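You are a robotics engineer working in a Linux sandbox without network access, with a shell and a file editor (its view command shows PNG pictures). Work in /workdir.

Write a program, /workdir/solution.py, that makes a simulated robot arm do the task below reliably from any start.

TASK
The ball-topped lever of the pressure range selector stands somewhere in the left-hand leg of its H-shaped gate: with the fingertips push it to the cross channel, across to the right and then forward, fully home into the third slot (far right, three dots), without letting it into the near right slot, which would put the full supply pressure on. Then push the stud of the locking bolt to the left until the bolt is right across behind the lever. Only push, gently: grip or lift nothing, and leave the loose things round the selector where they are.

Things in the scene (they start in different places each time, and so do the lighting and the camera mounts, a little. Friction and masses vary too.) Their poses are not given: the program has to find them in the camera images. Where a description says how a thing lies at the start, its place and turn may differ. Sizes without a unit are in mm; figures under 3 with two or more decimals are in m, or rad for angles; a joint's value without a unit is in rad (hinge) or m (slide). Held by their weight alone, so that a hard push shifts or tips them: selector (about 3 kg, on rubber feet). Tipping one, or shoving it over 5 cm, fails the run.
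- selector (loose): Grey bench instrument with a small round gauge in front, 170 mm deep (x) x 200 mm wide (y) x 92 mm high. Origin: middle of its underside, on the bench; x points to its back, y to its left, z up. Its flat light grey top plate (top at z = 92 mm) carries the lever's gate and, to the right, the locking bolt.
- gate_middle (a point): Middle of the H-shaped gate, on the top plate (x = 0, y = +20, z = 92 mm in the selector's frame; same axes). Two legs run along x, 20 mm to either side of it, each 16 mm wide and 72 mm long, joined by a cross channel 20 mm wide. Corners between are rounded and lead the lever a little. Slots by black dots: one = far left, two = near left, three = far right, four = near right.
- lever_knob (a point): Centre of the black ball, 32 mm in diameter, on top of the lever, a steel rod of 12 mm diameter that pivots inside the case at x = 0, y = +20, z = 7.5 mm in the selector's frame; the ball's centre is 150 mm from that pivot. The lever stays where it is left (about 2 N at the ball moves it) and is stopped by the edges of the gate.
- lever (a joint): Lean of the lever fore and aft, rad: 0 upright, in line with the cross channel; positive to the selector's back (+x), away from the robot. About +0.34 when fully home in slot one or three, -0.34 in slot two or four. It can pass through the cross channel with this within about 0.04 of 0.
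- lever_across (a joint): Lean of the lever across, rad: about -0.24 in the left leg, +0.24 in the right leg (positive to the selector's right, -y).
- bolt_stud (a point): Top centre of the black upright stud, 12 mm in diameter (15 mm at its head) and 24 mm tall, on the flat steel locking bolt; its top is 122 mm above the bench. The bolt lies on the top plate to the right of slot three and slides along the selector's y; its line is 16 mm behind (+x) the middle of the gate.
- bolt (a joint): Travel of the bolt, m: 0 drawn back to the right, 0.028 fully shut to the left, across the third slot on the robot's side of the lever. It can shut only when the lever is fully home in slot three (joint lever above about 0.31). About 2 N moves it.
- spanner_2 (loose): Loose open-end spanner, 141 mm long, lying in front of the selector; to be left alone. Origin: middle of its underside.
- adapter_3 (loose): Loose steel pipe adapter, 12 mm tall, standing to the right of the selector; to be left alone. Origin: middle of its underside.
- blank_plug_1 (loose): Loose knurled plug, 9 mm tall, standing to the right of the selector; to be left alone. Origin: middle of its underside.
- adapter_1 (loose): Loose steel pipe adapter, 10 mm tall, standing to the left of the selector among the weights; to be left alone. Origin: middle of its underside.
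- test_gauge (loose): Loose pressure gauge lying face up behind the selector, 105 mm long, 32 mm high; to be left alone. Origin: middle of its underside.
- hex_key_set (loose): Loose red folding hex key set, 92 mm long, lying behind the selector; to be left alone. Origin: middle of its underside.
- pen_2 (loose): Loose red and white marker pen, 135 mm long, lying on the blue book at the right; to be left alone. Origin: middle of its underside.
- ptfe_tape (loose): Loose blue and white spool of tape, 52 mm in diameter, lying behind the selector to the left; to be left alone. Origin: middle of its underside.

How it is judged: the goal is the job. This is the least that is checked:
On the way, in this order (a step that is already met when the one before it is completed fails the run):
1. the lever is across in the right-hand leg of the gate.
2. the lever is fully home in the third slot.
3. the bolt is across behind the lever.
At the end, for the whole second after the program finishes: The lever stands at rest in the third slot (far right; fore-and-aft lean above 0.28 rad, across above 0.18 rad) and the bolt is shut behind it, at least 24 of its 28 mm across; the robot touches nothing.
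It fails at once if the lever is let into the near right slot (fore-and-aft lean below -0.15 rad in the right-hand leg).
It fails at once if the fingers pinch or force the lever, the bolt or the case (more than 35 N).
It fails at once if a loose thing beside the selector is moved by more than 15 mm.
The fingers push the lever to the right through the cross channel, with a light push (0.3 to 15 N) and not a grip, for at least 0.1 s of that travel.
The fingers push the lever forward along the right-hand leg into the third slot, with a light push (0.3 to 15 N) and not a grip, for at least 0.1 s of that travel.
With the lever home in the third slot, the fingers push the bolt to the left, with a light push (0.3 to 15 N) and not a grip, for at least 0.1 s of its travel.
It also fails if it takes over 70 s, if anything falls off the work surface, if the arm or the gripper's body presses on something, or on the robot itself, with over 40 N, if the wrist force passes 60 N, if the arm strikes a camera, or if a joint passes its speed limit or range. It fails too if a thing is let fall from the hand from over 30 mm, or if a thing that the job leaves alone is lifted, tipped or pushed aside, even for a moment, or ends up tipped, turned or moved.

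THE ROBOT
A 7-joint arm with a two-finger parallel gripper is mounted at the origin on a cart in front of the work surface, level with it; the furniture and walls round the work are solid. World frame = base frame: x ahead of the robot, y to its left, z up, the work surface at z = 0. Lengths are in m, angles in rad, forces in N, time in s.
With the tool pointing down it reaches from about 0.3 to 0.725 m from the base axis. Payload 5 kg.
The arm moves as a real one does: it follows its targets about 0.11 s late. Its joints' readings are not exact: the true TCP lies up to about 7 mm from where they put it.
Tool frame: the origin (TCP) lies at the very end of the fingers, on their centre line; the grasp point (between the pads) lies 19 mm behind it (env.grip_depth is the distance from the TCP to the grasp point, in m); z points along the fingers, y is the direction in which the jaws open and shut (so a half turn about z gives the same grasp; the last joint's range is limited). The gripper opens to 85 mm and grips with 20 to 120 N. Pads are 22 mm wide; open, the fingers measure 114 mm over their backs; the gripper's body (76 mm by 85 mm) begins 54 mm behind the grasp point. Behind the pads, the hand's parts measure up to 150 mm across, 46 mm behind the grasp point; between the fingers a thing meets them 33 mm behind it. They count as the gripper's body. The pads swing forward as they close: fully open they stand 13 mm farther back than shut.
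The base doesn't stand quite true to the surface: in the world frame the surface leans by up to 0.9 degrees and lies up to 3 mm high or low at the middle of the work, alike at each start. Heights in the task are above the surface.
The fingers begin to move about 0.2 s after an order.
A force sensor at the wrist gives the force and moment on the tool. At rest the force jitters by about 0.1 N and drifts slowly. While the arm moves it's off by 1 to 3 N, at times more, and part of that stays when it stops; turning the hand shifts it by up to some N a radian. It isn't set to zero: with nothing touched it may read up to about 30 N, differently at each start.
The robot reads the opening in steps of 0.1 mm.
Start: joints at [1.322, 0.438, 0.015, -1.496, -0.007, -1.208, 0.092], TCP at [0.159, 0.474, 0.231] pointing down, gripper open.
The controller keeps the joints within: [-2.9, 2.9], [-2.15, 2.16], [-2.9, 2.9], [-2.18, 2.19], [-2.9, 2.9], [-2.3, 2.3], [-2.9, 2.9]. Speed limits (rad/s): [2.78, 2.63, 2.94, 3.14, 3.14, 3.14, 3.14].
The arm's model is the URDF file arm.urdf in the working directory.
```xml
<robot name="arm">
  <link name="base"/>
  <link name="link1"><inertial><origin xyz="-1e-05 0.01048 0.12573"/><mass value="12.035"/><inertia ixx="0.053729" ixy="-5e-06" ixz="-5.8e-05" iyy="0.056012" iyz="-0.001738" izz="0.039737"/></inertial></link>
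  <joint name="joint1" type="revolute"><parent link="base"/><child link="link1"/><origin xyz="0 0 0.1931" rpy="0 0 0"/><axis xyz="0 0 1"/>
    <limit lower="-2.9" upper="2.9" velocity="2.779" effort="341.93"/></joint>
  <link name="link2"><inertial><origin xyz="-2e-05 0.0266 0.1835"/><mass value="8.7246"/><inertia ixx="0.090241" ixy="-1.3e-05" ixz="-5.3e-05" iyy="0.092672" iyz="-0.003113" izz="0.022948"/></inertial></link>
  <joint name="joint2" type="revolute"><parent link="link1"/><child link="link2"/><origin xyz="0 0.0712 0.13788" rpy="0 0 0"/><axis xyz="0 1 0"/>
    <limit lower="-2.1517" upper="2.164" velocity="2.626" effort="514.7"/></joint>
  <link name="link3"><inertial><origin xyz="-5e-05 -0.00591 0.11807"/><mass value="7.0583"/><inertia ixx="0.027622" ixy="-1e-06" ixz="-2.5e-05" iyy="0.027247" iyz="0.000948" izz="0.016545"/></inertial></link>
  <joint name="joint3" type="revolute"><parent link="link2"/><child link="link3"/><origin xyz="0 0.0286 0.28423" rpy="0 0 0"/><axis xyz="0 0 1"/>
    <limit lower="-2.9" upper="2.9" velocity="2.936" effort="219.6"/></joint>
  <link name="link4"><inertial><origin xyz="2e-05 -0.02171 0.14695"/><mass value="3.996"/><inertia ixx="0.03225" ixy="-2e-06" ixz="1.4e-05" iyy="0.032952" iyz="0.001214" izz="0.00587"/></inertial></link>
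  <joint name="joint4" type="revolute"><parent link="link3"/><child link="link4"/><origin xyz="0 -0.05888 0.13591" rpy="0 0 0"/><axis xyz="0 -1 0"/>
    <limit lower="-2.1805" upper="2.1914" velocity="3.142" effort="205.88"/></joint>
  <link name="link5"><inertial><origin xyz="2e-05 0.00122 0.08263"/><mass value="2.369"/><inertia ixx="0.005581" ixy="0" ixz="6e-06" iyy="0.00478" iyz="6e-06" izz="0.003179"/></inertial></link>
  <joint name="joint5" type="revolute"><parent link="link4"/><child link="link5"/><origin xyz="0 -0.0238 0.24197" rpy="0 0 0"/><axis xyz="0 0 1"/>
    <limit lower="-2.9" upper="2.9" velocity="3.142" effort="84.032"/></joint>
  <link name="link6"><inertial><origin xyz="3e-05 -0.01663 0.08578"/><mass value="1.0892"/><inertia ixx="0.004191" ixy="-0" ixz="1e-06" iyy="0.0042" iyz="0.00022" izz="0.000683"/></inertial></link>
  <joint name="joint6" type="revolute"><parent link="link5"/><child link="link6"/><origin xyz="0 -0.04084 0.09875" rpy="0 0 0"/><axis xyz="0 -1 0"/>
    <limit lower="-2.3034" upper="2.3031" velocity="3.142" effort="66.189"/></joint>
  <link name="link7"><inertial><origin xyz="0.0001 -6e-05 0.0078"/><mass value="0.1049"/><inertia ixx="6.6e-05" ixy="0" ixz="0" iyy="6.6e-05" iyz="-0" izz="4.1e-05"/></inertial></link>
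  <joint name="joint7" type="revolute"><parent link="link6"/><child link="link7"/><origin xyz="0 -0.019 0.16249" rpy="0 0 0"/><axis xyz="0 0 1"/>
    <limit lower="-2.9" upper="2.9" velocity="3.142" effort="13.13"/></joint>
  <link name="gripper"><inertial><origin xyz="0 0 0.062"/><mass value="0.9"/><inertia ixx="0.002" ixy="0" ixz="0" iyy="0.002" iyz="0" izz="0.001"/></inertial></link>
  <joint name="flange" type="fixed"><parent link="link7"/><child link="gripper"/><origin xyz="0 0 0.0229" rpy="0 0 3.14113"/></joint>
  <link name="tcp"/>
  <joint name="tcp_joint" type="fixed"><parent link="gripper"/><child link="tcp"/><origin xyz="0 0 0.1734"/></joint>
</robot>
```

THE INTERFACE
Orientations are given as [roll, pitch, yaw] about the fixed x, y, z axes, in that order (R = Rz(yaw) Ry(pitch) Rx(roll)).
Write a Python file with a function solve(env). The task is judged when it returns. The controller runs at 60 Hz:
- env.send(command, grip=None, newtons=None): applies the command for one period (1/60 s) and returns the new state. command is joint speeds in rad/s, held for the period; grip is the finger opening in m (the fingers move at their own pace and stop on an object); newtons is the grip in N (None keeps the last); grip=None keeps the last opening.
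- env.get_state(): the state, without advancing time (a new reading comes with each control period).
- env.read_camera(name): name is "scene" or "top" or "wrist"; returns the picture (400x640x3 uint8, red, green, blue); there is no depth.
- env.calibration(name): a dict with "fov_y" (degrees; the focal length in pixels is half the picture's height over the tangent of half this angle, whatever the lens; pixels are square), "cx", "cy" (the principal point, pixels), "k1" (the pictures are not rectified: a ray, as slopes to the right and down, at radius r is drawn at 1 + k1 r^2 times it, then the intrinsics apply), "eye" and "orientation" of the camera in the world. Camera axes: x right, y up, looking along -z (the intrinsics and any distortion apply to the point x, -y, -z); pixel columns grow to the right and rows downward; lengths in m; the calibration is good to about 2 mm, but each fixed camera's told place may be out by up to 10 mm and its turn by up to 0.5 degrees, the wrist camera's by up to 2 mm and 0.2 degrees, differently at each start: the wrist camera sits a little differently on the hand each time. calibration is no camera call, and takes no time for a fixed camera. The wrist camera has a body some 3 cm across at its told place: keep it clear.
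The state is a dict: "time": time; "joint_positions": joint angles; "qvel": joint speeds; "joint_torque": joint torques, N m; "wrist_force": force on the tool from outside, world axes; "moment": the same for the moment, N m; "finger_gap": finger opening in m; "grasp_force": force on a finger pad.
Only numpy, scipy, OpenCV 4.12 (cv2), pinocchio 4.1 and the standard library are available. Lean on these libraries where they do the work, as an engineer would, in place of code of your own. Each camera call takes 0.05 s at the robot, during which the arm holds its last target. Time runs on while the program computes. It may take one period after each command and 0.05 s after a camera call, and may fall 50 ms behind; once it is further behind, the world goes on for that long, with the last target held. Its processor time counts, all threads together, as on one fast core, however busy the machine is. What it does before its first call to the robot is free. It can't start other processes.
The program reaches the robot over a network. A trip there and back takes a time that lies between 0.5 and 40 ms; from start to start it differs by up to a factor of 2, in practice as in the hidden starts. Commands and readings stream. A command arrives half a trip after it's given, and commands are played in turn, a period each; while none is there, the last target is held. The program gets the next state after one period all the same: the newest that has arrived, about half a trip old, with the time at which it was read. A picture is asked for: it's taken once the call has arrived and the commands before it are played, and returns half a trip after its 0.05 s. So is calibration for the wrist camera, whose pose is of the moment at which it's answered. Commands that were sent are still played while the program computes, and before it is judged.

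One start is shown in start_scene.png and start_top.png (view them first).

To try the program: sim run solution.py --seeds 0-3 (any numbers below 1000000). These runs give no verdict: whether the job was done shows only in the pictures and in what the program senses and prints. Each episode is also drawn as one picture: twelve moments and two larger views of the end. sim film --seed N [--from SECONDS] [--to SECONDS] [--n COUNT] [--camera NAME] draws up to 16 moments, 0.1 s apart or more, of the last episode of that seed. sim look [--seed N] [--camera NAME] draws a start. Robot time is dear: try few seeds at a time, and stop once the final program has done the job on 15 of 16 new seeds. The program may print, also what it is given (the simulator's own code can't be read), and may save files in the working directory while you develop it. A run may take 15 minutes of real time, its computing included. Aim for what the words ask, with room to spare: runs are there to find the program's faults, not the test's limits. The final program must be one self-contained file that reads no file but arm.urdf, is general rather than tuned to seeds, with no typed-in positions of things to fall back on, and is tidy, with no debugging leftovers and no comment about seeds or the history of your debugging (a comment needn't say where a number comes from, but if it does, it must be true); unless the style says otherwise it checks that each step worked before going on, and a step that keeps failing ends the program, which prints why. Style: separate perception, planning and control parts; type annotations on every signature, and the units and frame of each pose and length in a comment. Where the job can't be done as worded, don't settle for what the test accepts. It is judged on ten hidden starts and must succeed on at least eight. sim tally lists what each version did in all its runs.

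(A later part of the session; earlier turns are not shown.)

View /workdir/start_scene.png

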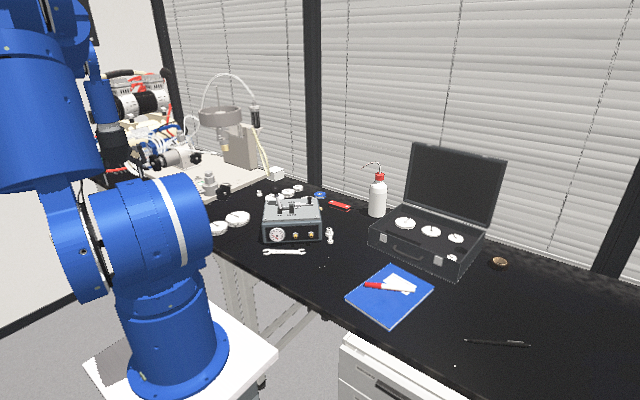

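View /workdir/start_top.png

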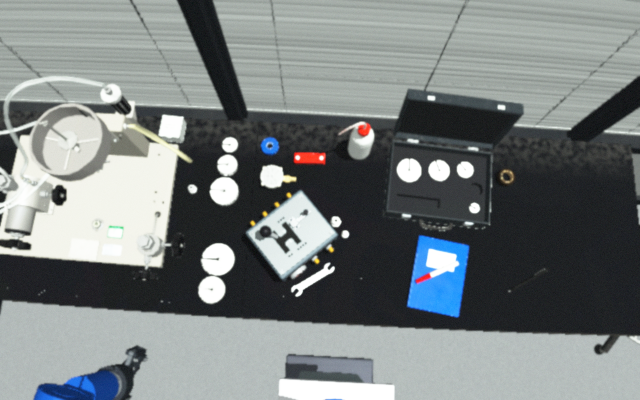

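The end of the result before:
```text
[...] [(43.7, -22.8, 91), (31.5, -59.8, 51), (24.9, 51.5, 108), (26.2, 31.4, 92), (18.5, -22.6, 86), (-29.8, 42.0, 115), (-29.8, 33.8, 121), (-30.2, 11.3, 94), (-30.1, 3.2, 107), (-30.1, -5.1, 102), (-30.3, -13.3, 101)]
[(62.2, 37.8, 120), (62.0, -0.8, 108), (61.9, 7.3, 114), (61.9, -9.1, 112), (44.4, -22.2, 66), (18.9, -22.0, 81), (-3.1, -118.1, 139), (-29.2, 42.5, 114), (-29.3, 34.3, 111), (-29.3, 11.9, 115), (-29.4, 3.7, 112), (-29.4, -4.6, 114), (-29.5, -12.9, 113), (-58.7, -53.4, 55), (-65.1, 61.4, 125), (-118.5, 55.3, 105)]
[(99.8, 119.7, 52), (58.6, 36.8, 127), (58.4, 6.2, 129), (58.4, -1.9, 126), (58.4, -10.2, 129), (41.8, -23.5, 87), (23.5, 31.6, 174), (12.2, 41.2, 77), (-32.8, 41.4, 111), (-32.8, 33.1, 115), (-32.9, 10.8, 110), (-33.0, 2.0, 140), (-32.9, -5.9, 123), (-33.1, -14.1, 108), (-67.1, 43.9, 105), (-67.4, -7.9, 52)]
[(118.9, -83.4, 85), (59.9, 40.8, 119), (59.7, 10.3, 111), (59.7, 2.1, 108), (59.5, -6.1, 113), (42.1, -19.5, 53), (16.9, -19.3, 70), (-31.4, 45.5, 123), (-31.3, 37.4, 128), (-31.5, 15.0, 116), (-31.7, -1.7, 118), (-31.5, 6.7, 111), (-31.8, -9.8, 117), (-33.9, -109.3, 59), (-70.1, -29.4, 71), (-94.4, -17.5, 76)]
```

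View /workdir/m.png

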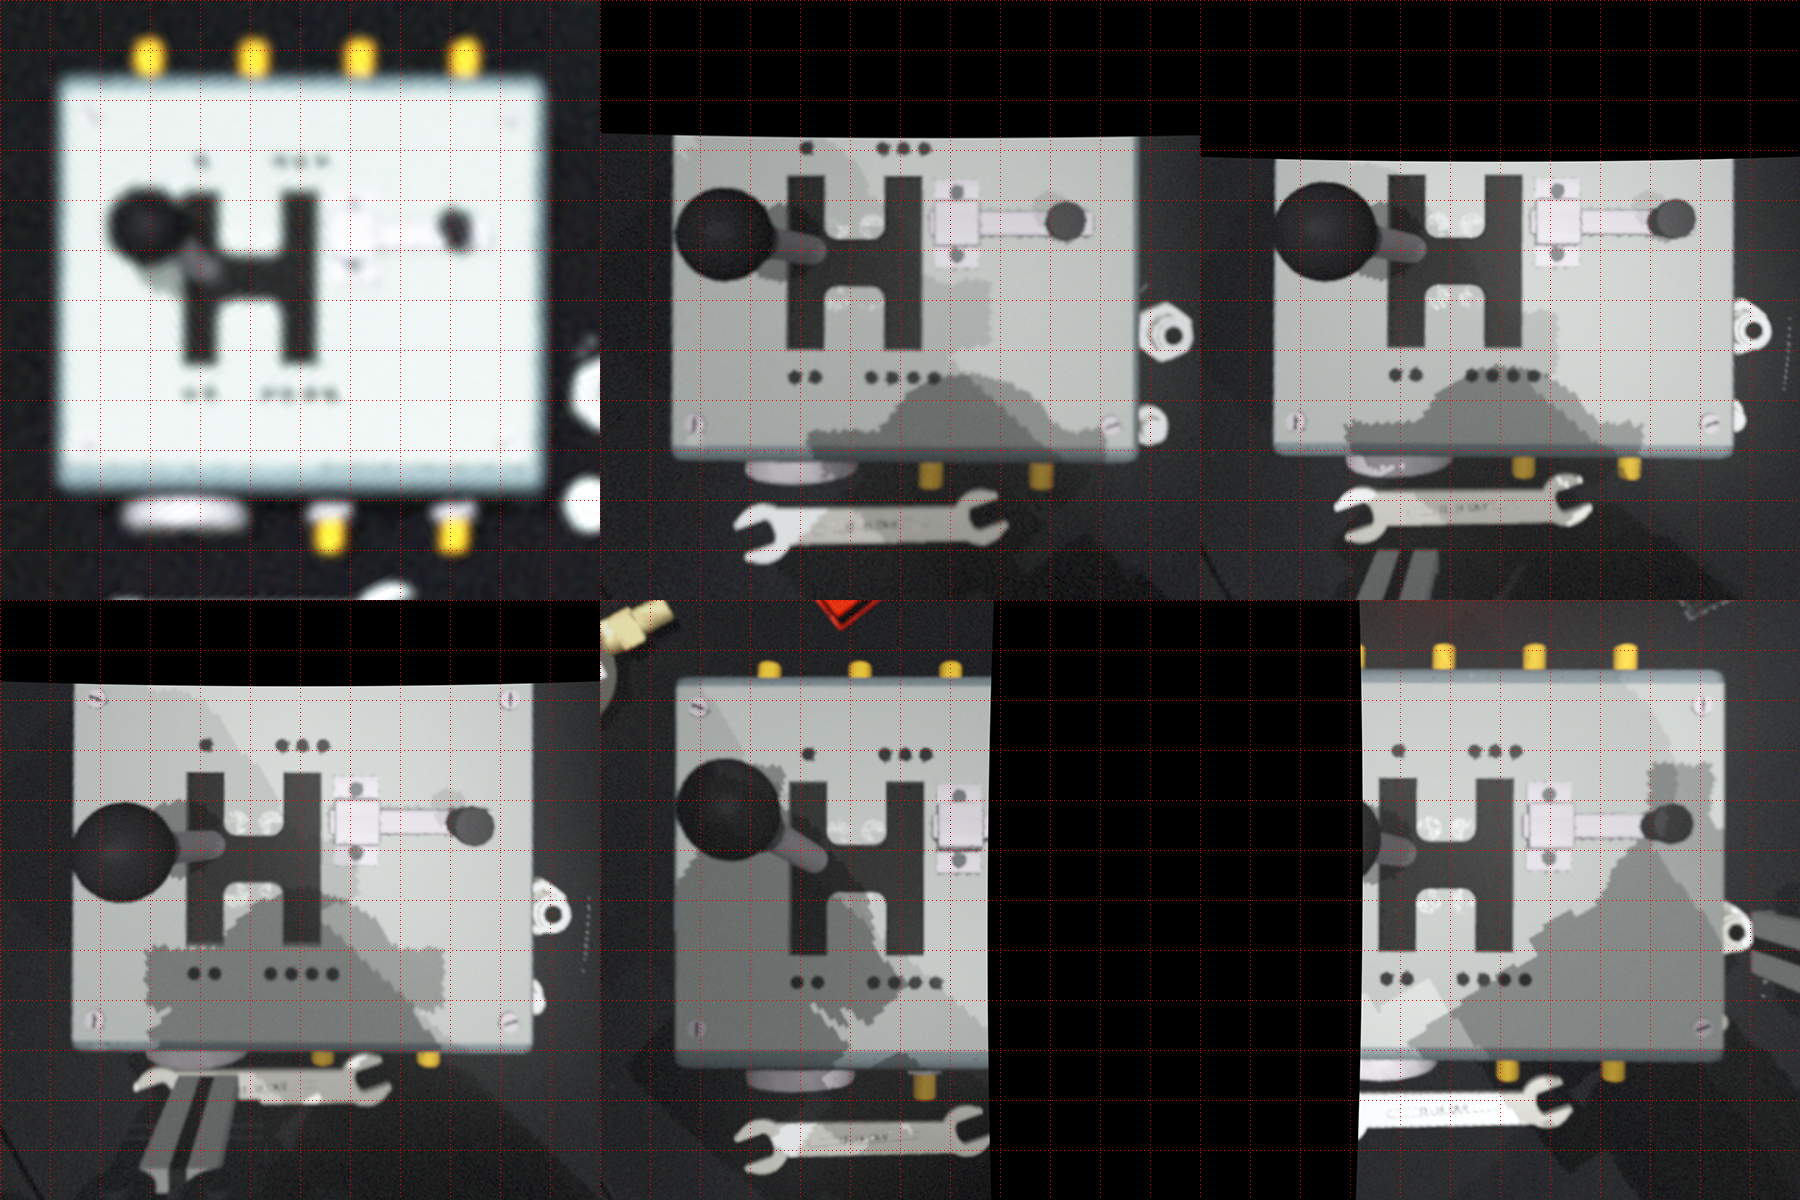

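```bash
cd /workdir; cat > solution.py <<'E'
"""Push the range selector's lever into slot three, then shut the locking bolt behind it.

The top camera finds the selector roughly. From then on the arm alternates between a look with
the wrist camera and one light push with the edge of the shut fingertips, chosen from that look.

Units: m, rad, N, s. Frames: "world" is the arm's base frame as the joint readings give it;
"selector" has its origin in the middle of the case's underside, x to its back, y to its left.
"""
from __future__ import annotations

from dataclasses import dataclass
from enum import Enum
from typing import Any, Callable

import cv2
import numpy as np
import pinocchio as pin
from scipy.ndimage import map_coordinates
from scipy.optimize import least_squares
from scipy.spatial.distance import cdist
from scipy.spatial.transform import Rotation

Array = np.ndarray


class StepFailed(Exception):
    """A step cannot be done or keeps failing; the message says why."""


# ==================================================================================================
# The selector's shape. All lengths and points: m, selector frame.
# ==================================================================================================

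CASE_HALF_SIZE = np.array([0.085, 0.100])
PLATE_Z = 0.092
GATE_MIDDLE = np.array([0.0, 0.020, PLATE_Z])
LEG_OFFSET = 0.020  # gate's middle to a leg's centre line
LEG_HALF_SIZE = np.array([0.036, 0.008])
CHANNEL_HALF_WIDTH = 0.010
PIVOT = np.array([0.0, 0.020, 0.0075])
LEVER_LENGTH = 0.150
BALL_RADIUS = 0.016
ROD_STOP_X = 0.0296  # how far the rod's axis can go from the gate's middle, fore and aft
ROD_STOP_Y = 0.0218  # the same, across
STUD_OPEN = np.array([0.016, -0.066, 0.122])  # top centre of the stud, bolt drawn back
STUD_RADIUS = 0.0075
BOLT_STROKE = 0.028
DOT_ROW_X = 0.047  # the slots' dots lie in rows this far fore and aft of the gate's middle
DOT_PITCH = 0.0085
DOT_RADIUS = 0.0025
DOTS = np.array([
    GATE_MIDDLE + [fore * DOT_ROW_X, left * LEG_OFFSET + (i - (count - 1) / 2) * DOT_PITCH, 0.0]
    for count, fore, left in ((1, 1, 1), (2, -1, 1), (3, 1, -1), (4, -1, -1))
    for i in range(count)
])


def ball_centre(rod: Array) -> Array:
    """Ball's centre (m, selector) for the rod crossing the plate at (x, y), m from gate's middle."""
    rise = np.full(rod.shape[:-1] + (1,), PLATE_Z - PIVOT[2])
    axis = np.concatenate([rod, rise], axis=-1)
    return PIVOT + LEVER_LENGTH * axis / np.linalg.norm(axis, axis=-1, keepdims=True)


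@dataclass(frozen=True)
class Selector:
    """Pose of the selector."""

    origin: Array  # m, world
    yaw: float  # rad, about world z

    def to_world(self, points: Array) -> Array:
        """Points (m, selector) to the world frame."""
        return points @ pin.rpy.rpyToMatrix(0.0, 0.0, self.yaw).T + self.origin


@dataclass(frozen=True)
class Lever:
    """State of the lever."""

    rod: Array  # (x, y) where its axis crosses the plate, m from the gate's middle, selector axes

    @property
    def ball(self) -> Array:
        """Ball's centre, m, selector."""
        return ball_centre(self.rod)

    @property
    def lean(self) -> float:
        """Lean fore and aft, rad, positive to the selector's back."""
        return float(np.arctan2(self.rod[0], PLATE_Z - PIVOT[2]))

    @property
    def across(self) -> float:
        """Lean across, rad, positive to the selector's right."""
        return float(np.arcsin((PIVOT[1] - self.ball[1]) / LEVER_LENGTH))


@dataclass(frozen=True)
class Sighting:
    """What one wrist picture shows."""

    selector: Selector
    lever: Lever
    stud: Array | None  # top centre, m, selector; None if not seen


# ==================================================================================================
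# Perception
# ==================================================================================================

BENCH_X = (0.25, 0.95)  # area searched in the top picture, m, world
BENCH_Y = (-0.50, 0.50)
MIN_CASE_MATCH = 0.5  # normalised correlation
MIN_DOTS = 6
DOT_DARKNESS = 0.58  # a dot's brightness is below this share of its surroundings
MIN_OUTLINE_SHARE = 0.4  # share of a round outline that must be seen


class Picture:
    """A camera picture in grey, with its calibration."""

    def __init__(self, rgb: Array, calibration: dict[str, Any]) -> None:
        self.grey = cv2.cvtColor(rgb, cv2.COLOR_RGB2GRAY).astype(np.float32)
        self.eye = np.asarray(calibration["eye"], float)  # m, world
        self._axes = Rotation.from_euler("xyz", calibration["orientation"]).as_matrix()
        self._focal = rgb.shape[0] / 2 / np.tan(np.radians(calibration["fov_y"]) / 2)  # pixels
        self._centre = np.array([calibration["cx"], calibration["cy"]])  # pixels
        self._k1 = calibration["k1"]

    def project(self, points: Array) -> Array:
        """Pixels (column, row) of points (m, world)."""
        local = (points - self.eye) @ self._axes
        slopes = local[..., :2] * [1.0, -1.0] / -local[..., 2:]
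        distortion = 1.0 + self._k1 * np.sum(slopes**2, axis=-1, keepdims=True)
        return self._centre + self._focal * slopes * distortion

    def brightness(self, points: Array) -> Array:
        """Grey level at points (m, world); NaN outside the picture."""
        pixels = self.project(points)
        return map_coordinates(self.grey, [pixels[..., 1], pixels[..., 0]], order=1, cval=np.nan)


def plate_grid(xs: Array, ys: Array) -> Array:
    """Points at the plate's height, one row per x and one column per y (m, the frame of xs, ys)."""
    return np.stack(np.broadcast_arrays(xs[:, None], ys[None, :], PLATE_Z), axis=-1)


def case_template(yaw: float, step: float) -> Array:
    """The light case and its dark gate on the dark bench, at a yaw (rad, world); step: m a pixel."""
    ticks = np.arange(-45, 46) * step
    x, y, _ = np.moveaxis(Selector(np.zeros(3), -yaw).to_world(plate_grid(ticks, ticks)), -1, 0)
    case = (abs(x) < CASE_HALF_SIZE[0]) & (abs(y) < CASE_HALF_SIZE[1])
    aside = abs(y - GATE_MIDDLE[1])
    legs = (abs(x) < LEG_HALF_SIZE[0]) & (abs(aside - LEG_OFFSET) < LEG_HALF_SIZE[1])
    channel = (abs(x) < CHANNEL_HALF_WIDTH) & (aside < LEG_OFFSET)
    return cv2.blur((case & ~legs & ~channel).astype(np.float32), (3, 3))


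def find_selector(top: Picture) -> Selector:
    """Rough pose of the selector in the top picture; its back faces away from the robot."""
    step = 0.003  # m a pixel
    xs, ys = np.arange(*BENCH_X, step), np.arange(*BENCH_Y, step)
    plan = np.nan_to_num(top.brightness(plate_grid(xs, ys)))
    matches = []
    for yaw in np.radians(np.arange(-75.0, 76.0, 2.5)):
        template = case_template(yaw, step)
        scores = cv2.matchTemplate(plan, template, cv2.TM_CCOEFF_NORMED)
        _, score, _, (column, row) = cv2.minMaxLoc(scores)
        half = len(template) // 2
        matches.append((score, xs[row + half], ys[column + half], yaw))
    score, x, y, yaw = max(matches)
    if score < MIN_CASE_MATCH:
        raise StepFailed(f"the top camera does not show the selector (best match {score:.2f})")
    return Selector(np.array([x, y, 0.0]), float(yaw))


def find_spots(picture: Picture, guess: Selector) -> Array:
    """Dot-sized dark spots round the gate: their centres (m, in the frame of the guess)."""
    step = 0.0005  # m a pixel
    xs, ys = np.arange(-0.085, 0.085, step), np.arange(-0.050, 0.085, step)
    plan = np.nan_to_num(picture.brightness(guess.to_world(plate_grid(xs, ys))))
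    size = int(3.2 * DOT_RADIUS / step) | 1
    disc = cv2.getStructuringElement(cv2.MORPH_ELLIPSE, (size, size))
    surroundings = cv2.morphologyEx(plan, cv2.MORPH_CLOSE, disc)
    dark = (plan < DOT_DARKNESS * surroundings).astype(np.uint8)
    dark = cv2.morphologyEx(dark, cv2.MORPH_OPEN, np.ones((3, 3), np.uint8))
    _, _, stats, centres = cv2.connectedComponentsWithStats(dark)
    extent = stats[:, [cv2.CC_STAT_WIDTH, cv2.CC_STAT_HEIGHT]] * step / (2 * DOT_RADIUS)
    columns, rows = centres[np.all((extent > 0.55) & (extent < 1.35), axis=1)].T
    return np.column_stack([xs[0] + rows * step, ys[0] + columns * step, np.full(len(rows), PLATE_Z)])


def match_dots(spots: Array) -> tuple[Array, Array]:
    """Indices of the dots and of their spots (m, near the selector frame) in the best pairing."""
    seen, model = spots[:, :2] @ [1.0, 1.0j], DOTS[:, :2] @ [1.0, 1.0j]
    best = (0, 0.0), np.empty(0, int), np.empty(0, int)
    if len(seen) < MIN_DOTS:
        return best[1:]
    for turn in np.radians(np.arange(-6.0, 6.1, 2.0)):
        for scale in (0.96, 1.0, 1.04):
            turned = model * scale * np.exp(1j * turn)
            shifts = (seen[:, None] - turned[None, :]).ravel()
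            gaps = abs(shifts[:, None, None] + turned[None, :, None] - seen[None, None, :])
            nearest = gaps.min(axis=2)
            index = np.minimum(nearest, DOT_RADIUS).sum(axis=1).argmin()
            dots = np.flatnonzero(nearest[index] < DOT_RADIUS)
            rank = (len(dots), -nearest[index, dots].sum())
            if rank > best[0]:
                best = rank, dots, gaps[index, dots].argmin(axis=1)
    return best[1:]


def refine_selector(picture: Picture, guess: Selector) -> Selector | None:
    """Pose of the selector, height included, from the slots' dots; None if too few are seen."""
    spots = find_spots(picture, guess)
    dots, paired = match_dots(spots)
    if len(dots) < MIN_DOTS:
        return None
    pixels = picture.project(guess.to_world(spots[paired]))

    def misfit(pose: Array) -> Array:
        """Pixel errors for pose = (x, y, z, yaw) (m, rad, world), held weakly to the guessed z."""
        errors = picture.project(Selector(pose[:3], pose[3]).to_world(DOTS[dots])) - pixels
        return np.append(errors.ravel(), (pose[2] - guess.origin[2]) / 0.03)

    fit = least_squares(misfit, np.append(guess.origin, guess.yaw), loss="soft_l1", f_scale=0.5,
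                        x_scale=0.01)
    if np.median(abs(fit.fun)) > 1.0:
        return None
    return Selector(fit.x[:3], float(fit.x[3]))


def rim_directions(normals: Array) -> Array:
    """Unit vectors all round each normal: shape (..., 48, 3), in the normals' frame."""
    first = np.cross(normals, [1.0, 0.0, 0.0])
    first /= np.linalg.norm(first, axis=-1, keepdims=True)
    second = np.cross(normals, first)
    second /= np.linalg.norm(second, axis=-1, keepdims=True)
    angles = np.linspace(0.0, 2 * np.pi, 48, endpoint=False)[:, None]
    return np.cos(angles) * first[..., None, :] + np.sin(angles) * second[..., None, :]


def rim_contrast(picture: Picture, centres: Array, rims: Array, radius: float, band: float) -> Array:
    """Brightness outside less inside a circle, as a share of their sum (m, world; band: m)."""
    inside = picture.brightness(centres[..., None, :] + (radius - band) * rims)
    outside = picture.brightness(centres[..., None, :] + (radius + band) * rims)
    return np.nan_to_num((outside - inside) / (outside + inside + 20.0))


def find_dark_circle(picture: Picture, circles: Callable[[Array], tuple[Array, Array]],
                     radius: float, xs: Array, ys: Array) -> Array | None:
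    """The (x, y) on or near the grid xs, ys whose circle best outlines a dark thing, or None.

    circles maps (x, y) (m, any frame) to a centre (m, world) and a normal; radius: m.
    """
    step = xs[1] - xs[0]
    candidates = plate_grid(xs, ys)[..., :2].reshape(-1, 2)
    for band in (0.002, 0.001, 0.0007):  # m
        centres, normals = circles(candidates)
        contrast = rim_contrast(picture, centres, rim_directions(normals), radius, band)
        index = np.minimum(contrast, 0.5).mean(axis=1).argmax()
        best = candidates[index]
        step /= 3
        ticks = np.arange(-6, 7) * step
        candidates = best + plate_grid(ticks, ticks)[..., :2].reshape(-1, 2)
    return best if np.mean(contrast[index] > 0.15) >= MIN_OUTLINE_SHARE else None


def find_lever(picture: Picture, selector: Selector) -> Lever | None:
    """The lever's state from the outline of its ball, or None."""

    def outlines(rods: Array) -> tuple[Array, Array]:
        """Centres (m, world) and normals of the ball's outline for rod places as in Lever.rod."""
        centres = selector.to_world(ball_centre(rods))
        return centres, picture.eye - centres

    rod = find_dark_circle(picture, outlines, BALL_RADIUS,
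                           np.arange(-0.033, 0.034, 0.001), np.arange(-0.025, 0.026, 0.001))
    return None if rod is None else Lever(rod)


def find_stud(picture: Picture, selector: Selector) -> Array | None:
    """Top centre of the bolt's stud (m, selector) from the outline of its head, or None."""

    def outlines(shifts: Array) -> tuple[Array, Array]:
        """Centres (m, world) and normals of the head, shifted (m, selector) from STUD_OPEN."""
        centres = selector.to_world(STUD_OPEN + np.pad(shifts, ((0, 0), (0, 1))))
        return centres, np.broadcast_to([0.0, 0.0, 1.0], centres.shape)

    shift = find_dark_circle(picture, outlines, STUD_RADIUS, np.arange(-0.002, 0.0025, 0.001),
                             np.arange(-0.004, BOLT_STROKE + 0.004, 0.001))
    return None if shift is None else STUD_OPEN + np.append(shift, 0.0)


def sight(picture: Picture, guess: Selector) -> Sighting | None:
    """Everything a wrist picture shows, or None if the dots or the ball are not made out."""
    selector = refine_selector(picture, guess)
    lever = None if selector is None else find_lever(picture, selector)
    return None if lever is None else Sighting(selector, lever, find_stud(picture, selector))


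# ==================================================================================================
# Planning
# ==================================================================================================

PAD_HALF_WIDTH = 0.011  # TCP to the pushing edge of the shut fingers, m
BALL_OVERLAP = 0.009  # the TCP runs this far below the ball's centre, m
STUD_OVERLAP = 0.012  # and this far below the stud's top, m
RUN_UP = 0.009  # gap between finger and thing while the hand goes down or up, m
LOOK_Z = 0.225  # TCP height for looking and for travel, m, selector
SURVEY_Z = 0.280  # TCP height for the first, wider look, m, selector
CAMERA_ASIDE = 0.021  # the wrist camera sits this far along the tool's y, m
VIEW_AHEAD = 0.038  # the middle of its free view lies this far along the tool's x, m

IN_LINE_LEAN = 0.022  # largest lean that counts as in line with the cross channel, rad
IN_LEFT_LEG = -0.17  # lean across below which the lever is in the left leg, rad
IN_RIGHT_LEG = 0.215  # lean across above which it can be pushed along the right leg, rad
IN_SLOT_LEAN = 0.10  # lean above which it has left the cross channel, rad
HOME_LEAN = 0.318  # lean above which it is home, rad
SHUT_TRAVEL = 0.026  # bolt travel above which it is shut, m


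class Step(Enum):
    """The steps of the job."""

    CENTRE = "push the lever to the cross channel"
    CROSS = "push the lever across to the right leg"
    HOME = "push the lever home into slot three"
    BOLT = "push the bolt shut"
    DONE = "done"


# Heading of the tool's x axis for each step, rad, selector frame.
HEADING = {Step.CENTRE: 0.0, Step.CROSS: -np.pi / 2, Step.HOME: 0.0, Step.BOLT: np.pi / 2}


@dataclass(frozen=True)
class Push:
    """One push with the fingers pointing down."""

    path: Array  # TCP points from first touch to the expected end, m, world
    direction: Array  # level unit vector, world
    to_stop: bool  # whether the push ends against a hard stop, to be felt for


def bolt_travel(stud: Array) -> float:
    """Travel of the bolt (m) for the stud's top centre (m, selector)."""
    return float(stud[1] - STUD_OPEN[1])


def next_step(seen: Sighting) -> Step:
    """What remains to be done first."""
    lever = seen.lever
    if lever.across > 0.0 and lever.lean > HOME_LEAN:
        shut = seen.stud is not None and bolt_travel(seen.stud) > SHUT_TRAVEL
        return Step.DONE if shut else Step.BOLT
    if lever.across > IN_RIGHT_LEG or (lever.across > 0.0 and lever.lean > IN_SLOT_LEAN):
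        return Step.HOME
    if lever.across < IN_LEFT_LEG and abs(lever.lean) > IN_LINE_LEAN:
        return Step.CENTRE
    return Step.CROSS


def viewpoint(selector: Selector, subject: Array, heading: float, height: float) -> Array:
    """TCP place (m, world) that shows the gate and a subject; arguments in the selector frame."""
    middle = GATE_MIDDLE + 0.35 * (subject - GATE_MIDDLE)
    ahead = np.array([np.cos(heading), np.sin(heading), 0.0])
    tool_y = np.array([np.sin(heading), -np.cos(heading), 0.0])
    place = middle - VIEW_AHEAD * ahead - CAMERA_ASIDE * tool_y
    return selector.to_world(np.append(place[:2], height))


def plan_push(step: Step, seen: Sighting, centre_aim: float) -> Push:
    """The push for a step; centre_aim is the rod's x to aim at for Step.CENTRE (m, selector)."""
    rod = seen.lever.rod
    if step is Step.BOLT:
        if seen.stud is None:
            raise StepFailed("the wrist camera does not show the bolt's stud")
        direction = np.array([0.0, 1.0, 0.0])
        shut = np.array([seen.stud[0], STUD_OPEN[1] + BOLT_STROKE, seen.stud[2]])
        track, radius, overlap = np.array([seen.stud, shut]), STUD_RADIUS, STUD_OVERLAP
    else:
        goal, direction = {
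            Step.CENTRE: ([centre_aim, rod[1]], np.array([-np.sign(rod[0]), 0.0, 0.0])),
            Step.CROSS: ([rod[0] / 2, -ROD_STOP_Y], np.array([0.0, -1.0, 0.0])),
            Step.HOME: ([ROD_STOP_X, -LEG_OFFSET], np.array([1.0, 0.0, 0.0])),
        }[step]
        track, radius, overlap = ball_centre(np.linspace(rod, goal, 16)), BALL_RADIUS, BALL_OVERLAP
    path = track - (radius + PAD_HALF_WIDTH) * direction - [0.0, 0.0, overlap]
    selector = seen.selector
    return Push(selector.to_world(path), selector.to_world(direction) - selector.origin,
                to_stop=step is not Step.CENTRE)


# ==================================================================================================
# Control
# ==================================================================================================

PERIOD = 1 / 60  # s
GRIP_FORCE = 20.0  # N, the least there is; the fingers only shut on each other
JOINT_MARGIN = 0.05  # rad kept from the joint limits
JOINT_SPEED = 1.6  # rad/s, peak in free moves
TRAVEL_SPEED = 0.15  # m/s, peak
PUSH_SPEED = 0.030  # m/s, peak
CREEP_SPEED = 0.004  # m/s
CREEP_ZONE = 0.006  # the hand creeps from this far before an expected stop to this far past it, m
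BUMP_FORCE = 10.0  # N of change that ends any move near the selector
STOP_FORCE = 5.0  # N against the push that marks a hard stop
SHOULDER_Z = 0.331  # m, world
WRIST_TO_TCP = 0.359  # m
WRIST_REACH = 0.735  # the wrist is kept within this distance of the shoulder, m


def hand_pose(tcp: Array, yaw: float) -> pin.SE3:
    """Tool pose (m, rad, world) pointing down, leaning outward only as far as the reach requires."""
    reach = np.sqrt(WRIST_REACH**2 - (tcp[2] + WRIST_TO_TCP - SHOULDER_Z) ** 2)
    radius = np.hypot(tcp[0], tcp[1])
    lean = max(0.0, radius - reach) / WRIST_TO_TCP
    axis = np.array([tcp[1], -tcp[0], 0.0]) / radius
    return pin.SE3(pin.exp3(lean * axis) @ pin.rpy.rpyToMatrix(np.pi, 0.0, yaw), tcp)


def smooth_progress(duration: float) -> Array:
    """Progress from 0 to 1, one value a period; its peak rate is pi / 2 times its mean rate."""
    ticks = int(np.ceil(duration / PERIOD))
    return (1.0 - np.cos(np.pi * np.arange(1, ticks + 1) / ticks)) / 2


class Arm:
    """Streams joint speeds, with the fingers shut, and watches the wrist force."""

    def __init__(self, env: Any) -> None:
        self._model = pin.buildModelFromUrdf("arm.urdf")
        self._data = self._model.createData()
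        self._frame = self._model.getFrameId("tcp")
        self._env = env
        self._state = env.get_state()
        self._joints = np.array(self._state["joint_positions"], float)  # commanded, rad
        self._force = np.array(self._state["wrist_force"], float)  # smoothed, N, world
        start = self._forward(self._joints)
        self.tcp = start.translation  # commanded, m, world
        self.yaw = float(pin.rpy.matrixToRpy(start.rotation)[2])  # commanded, rad, world

    @property
    def time(self) -> float:
        """Time since the start, s."""
        return float(self._state["time"])

    @property
    def finger_gap(self) -> float:
        """Opening of the fingers, m."""
        return float(self._state["finger_gap"])

    def _forward(self, joints: Array) -> pin.SE3:
        """Tool pose (m, world) at the given joints (rad)."""
        pin.framesForwardKinematics(self._model, self._data, joints)
        return self._data.oMf[self._frame].copy()

    def _inverse(self, tcp: Array, yaw: float, seed: Array) -> Array:
        """Joints (rad) near the seed for a TCP and yaw (m, rad, world); joint 3 stays as it is."""
        goal, joints = hand_pose(tcp, yaw), seed.copy()
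        for _ in range(60):
            pose = self._forward(joints)
            error = np.append(tcp - pose.translation, pin.log3(goal.rotation @ pose.rotation.T))
            if np.linalg.norm(error) < 1e-6:
                low, high = self._model.lowerPositionLimit, self._model.upperPositionLimit
                if np.all((joints > low + JOINT_MARGIN) & (joints < high - JOINT_MARGIN)):
                    return joints
                break
            jacobian = pin.computeFrameJacobian(self._model, self._data, joints, self._frame,
                                                pin.LOCAL_WORLD_ALIGNED)
            jacobian[:, 2] = 0.0
            change = jacobian.T @ np.linalg.solve(jacobian @ jacobian.T + 1e-5 * np.eye(6), error)
            joints += change * min(1.0, 0.3 / abs(change).max())
        raise StepFailed(f"the arm cannot reach {np.round(tcp, 3)} m at yaw {yaw:.2f} rad")

    def _send(self, joints: Array) -> None:
        """Move the joint target to the given joints (rad) within one period."""
        self._state = self._env.send((joints - self._joints) / PERIOD, grip=0.0, newtons=GRIP_FORCE)
        self._joints = joints
        self._force = self._force + 0.5 * (self._state["wrist_force"] - self._force)

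    def _send_tcp(self, tcp: Array) -> None:
        """Move the TCP target to a nearby point (m, world) within one period."""
        self._send(self._inverse(tcp, self.yaw, self._joints))
        self.tcp = tcp

    def rest(self, seconds: float = 0.35) -> Array:
        """Hold still until the arm has caught up; returns the wrist force (N, world)."""
        for _ in range(round(seconds / PERIOD)):
            self._send(self._joints)
        return self._force

    def swing(self, tcp: Array, yaw: float) -> None:
        """Free move in joint space to a TCP and yaw (m, rad, world)."""
        start = goal = self._joints
        for share in np.linspace(0.0, 1.0, 7)[1:]:  # in stages, so the wrist turns the right way
            goal = self._inverse(self.tcp + share * (tcp - self.tcp),
                                 self.yaw + share * (yaw - self.yaw), goal)
        distance = np.linalg.norm(tcp - self.tcp)
        duration = max(np.pi / 2 * abs(goal - start).max() / JOINT_SPEED, 3.0 * np.sqrt(distance), 0.3)
        for share in smooth_progress(duration):
            self._send(start + share * (goal - start))
        self.tcp, self.yaw = tcp, yaw

    def follow(self, path: Array, speed: float, unloaded: Array | None = None) -> bool:
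        """Take the TCP along a path (m, world) at a peak speed (m/s).

        Given the unloaded wrist force (N, world), stops and returns False on meeting an obstacle.
        """
        points = np.vstack([self.tcp, path])
        along = np.append(0.0, np.cumsum(np.linalg.norm(np.diff(points, axis=0), axis=1)))
        for share in smooth_progress(max(np.pi / 2 * along[-1] / speed, 0.3)):
            self._send_tcp(np.array([np.interp(share * along[-1], along, axis) for axis in points.T]))
            if unloaded is not None and np.linalg.norm(self._force - unloaded) > BUMP_FORCE:
                return False
        return True

    def creep(self, direction: Array, distance: float, unloaded: Array) -> bool:
        """Creep along a direction (world) for a distance (m); returns True at a hard stop."""
        for _ in range(round(distance / (CREEP_SPEED * PERIOD))):
            self._send_tcp(self.tcp + direction * CREEP_SPEED * PERIOD)
            if (unloaded - self._force) @ direction > STOP_FORCE:
                return True
        return False

    def push(self, push: Push) -> str:
        """Go down beside the thing, push it, draw back and rise again; returns how it ended."""
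        height = self.tcp[2]
        start = push.path[0] - RUN_UP * push.direction
        self.swing(np.append(start[:2], height), self.yaw)
        outcome = "met something on the way down"
        if self.follow(start, TRAVEL_SPEED / 2, self.rest(0.2)):
            unloaded = self.rest()
            path = push.path
            if push.to_stop:
                remaining = (path[-1] - path) @ push.direction
                path = np.vstack([path[remaining > CREEP_ZONE], path[-1] - CREEP_ZONE * push.direction])
            if not self.follow(path, PUSH_SPEED, unloaded):
                outcome = "blocked on the way"
            elif not push.to_stop:
                outcome = "went the planned distance"
                self.rest(0.2)
            elif self.creep(push.direction, 2 * CREEP_ZONE, unloaded):
                outcome = "felt the stop"
            else:
                outcome = "felt no stop"
            self.follow(self.tcp - RUN_UP * push.direction, 2 * PUSH_SPEED)
        self.follow(np.append(self.tcp[:2], height), TRAVEL_SPEED)
        return outcome


# ==================================================================================================
# The job
# ==================================================================================================

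MAX_TRIES = 3  # pushes for each step
LAST_PUSH_TIME = 58.0  # s; a push begun later might not end in time
LOOK_SHIFTS = ((0.0, 0.0, 0.0), (0.0, 0.02, 0.02), (-0.02, -0.02, 0.03))  # tried in turn; m, world
FOLLOWING_STEP = {Step.CENTRE: Step.CROSS, Step.CROSS: Step.HOME, Step.HOME: Step.BOLT,
                  Step.BOLT: Step.BOLT}


def take_picture(env: Any, name: str) -> Picture:
    """A picture from the named camera; the arm must be at rest."""
    return Picture(env.read_camera(name), env.calibration(name))


def look(env: Any, arm: Arm, selector: Selector, subject: Array, heading: float, height: float,
         need_stud: bool = False) -> Sighting:
    """Look at the gate and a subject from above (subject, heading, height: m, rad, selector)."""
    for shift in LOOK_SHIFTS:
        arm.swing(viewpoint(selector, subject, heading, height) + shift, selector.yaw + heading)
        arm.rest()
        seen = sight(take_picture(env, "wrist"), selector)
        if seen is not None and not (need_stud and seen.stud is None):
            return seen
    raise StepFailed("the wrist camera does not make out the dots, the ball or the stud")


def look_for(env: Any, arm: Arm, step: Step, seen: Sighting, ball: Array) -> Sighting:
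    """Look with the hand turned as it will push in a step; ball: its expected centre, m, selector."""
    at_bolt = step is Step.BOLT
    return look(env, arm, seen.selector, STUD_OPEN if at_bolt else ball, HEADING[step], LOOK_Z, at_bolt)


def describe(seen: Sighting) -> str:
    """The state of lever and bolt in words."""
    bolt = "not seen" if seen.stud is None else f"{1000 * bolt_travel(seen.stud):.1f} mm"
    return f"lean {seen.lever.lean:+.3f} rad, across {seen.lever.across:+.3f} rad, bolt {bolt}"


def do_job(env: Any) -> None:
    """Alternate looks and pushes until the lever is home and the bolt is shut."""
    arm = Arm(env)
    rough = find_selector(take_picture(env, "top"))
    arm.follow(np.append(arm.tcp[:2], SURVEY_Z), TRAVEL_SPEED)
    seen = look(env, arm, rough, GATE_MIDDLE, 0.0, SURVEY_Z)
    if arm.finger_gap > 0.003:
        raise StepFailed("the fingers did not shut")

    tries = dict.fromkeys(Step, 0)
    centre_aim = 0.0  # m, selector; takes up what earlier pushes to the cross channel were off by
    posed_for = None  # the step for which the hand was turned at the last look
    while (step := next_step(seen)) is not Step.DONE:
        if arm.time > LAST_PUSH_TIME:
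            raise StepFailed(f"no time left to {step.value}: {describe(seen)}")
        if step is not posed_for:
            seen, posed_for = look_for(env, arm, step, seen, seen.lever.ball), step
            continue
        if tries[step] == MAX_TRIES:
            raise StepFailed(f"could not {step.value} in {MAX_TRIES} tries: {describe(seen)}")
        tries[step] += 1
        print(f"{arm.time:4.1f} s  {describe(seen)}: {step.value}")
        outcome = arm.push(plan_push(step, seen, centre_aim))
        print(f"{arm.time:4.1f} s  {outcome}")
        posed_for = FOLLOWING_STEP[step]
        side = LEG_OFFSET if step is Step.CENTRE else -LEG_OFFSET
        seen = look_for(env, arm, posed_for, seen, ball_centre(np.array([0.0, side])))
        if step is Step.CENTRE:
            centre_aim -= np.clip(seen.lever.rod[0], -0.003, 0.003)
    print(f"{arm.time:4.1f} s  {describe(seen)}: done")


def solve(env: Any) -> None:
    """Entry point."""
    cv2.setNumThreads(1)
    try:
        do_job(env)
    except StepFailed as reason:
        print(f"stopped: {reason}")
E
cat > dev/off.py <<'E'
import sys,pickle,time; sys.path.insert(0,'.')
from solution import *
import solution as S
out=[]
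for fn in sys.argv[1:]:
  r=pickle.load(open(fn,'rb')); r=r['pics'] if isinstance(r,dict) else r
  t=time.time(); g=find_selector(Picture(r[0][1],r[0][2])); print(fn,g,time.time()-t)
  for n,im,c,s in r:
    if n!='wrist': continue
    p=Picture(im,c); t=time.time(); sp=find_spots(p,g); nd=len(match_dots(sp)[0]); z=sight(p,g); t=time.time()-t
    v=cv2.resize(im[...,::-1],None,fx=1.5,fy=1.5)
    def dr(P,col):
        for u in p.project(P).reshape(-1,2): cv2.circle(v,tuple(np.round((u+.5)*1.5-.5).astype(int).tolist()),1,col,-1)
    dr(g.to_world(sp),(255,0,0))
    if z is None: print('NONE',len(sp),nd)
    else:
        g=z.selector; print(len(sp),nd,np.round(g.origin*1000,1),round(g.yaw,4),describe(z),None if z.stud is None else np.round(z.stud[0]*1000,1),round(t,2))
        dr(g.to_world(DOTS),(0,255,0)); b=g.to_world(z.lever.ball); dr(b+.016*rim_directions(p.eye-b),(0,0,255))
        if z.stud is not None: dr(g.to_world(z.stud)+.0075*rim_directions(np.array([0,0,1.])),(0,0,255))
    out.append(v[:450,100:740])
while len(out)%3: out.append(out[0]*0)
cv2.imwrite('m.png',np.vstack([np.hstack(out[i:i+3]) for i in range(0,len(out),3)]))
E
python dev/off.py dev/rec1.pkl
```

View /workdir/m.png

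```text
dev/rec1.pkl Selector(origin=array([0.559, 0.055, 0.   ]), yaw=-0.5235987755982988) 0.3632669448852539
11 10 [562.1  52.3  -8.2] -0.5387 lean +0.070 rad, across -0.239 rad, bolt 3.7 mm 16.3 0.5
7 6 [562.4  51.4  -7.3] -0.5402 lean +0.068 rad, across -0.242 rad, bolt 4.0 mm 16.3 0.18
10 10 [562.6  51.9  -7.4] -0.5393 lean +0.070 rad, across -0.242 rad, bolt 3.9 mm 16.6 0.25
12 10 [560.5  51.7  -7.4] -0.5379 lean +0.068 rad, across -0.241 rad, bolt not seen None 0.16
NONE 11 10
```

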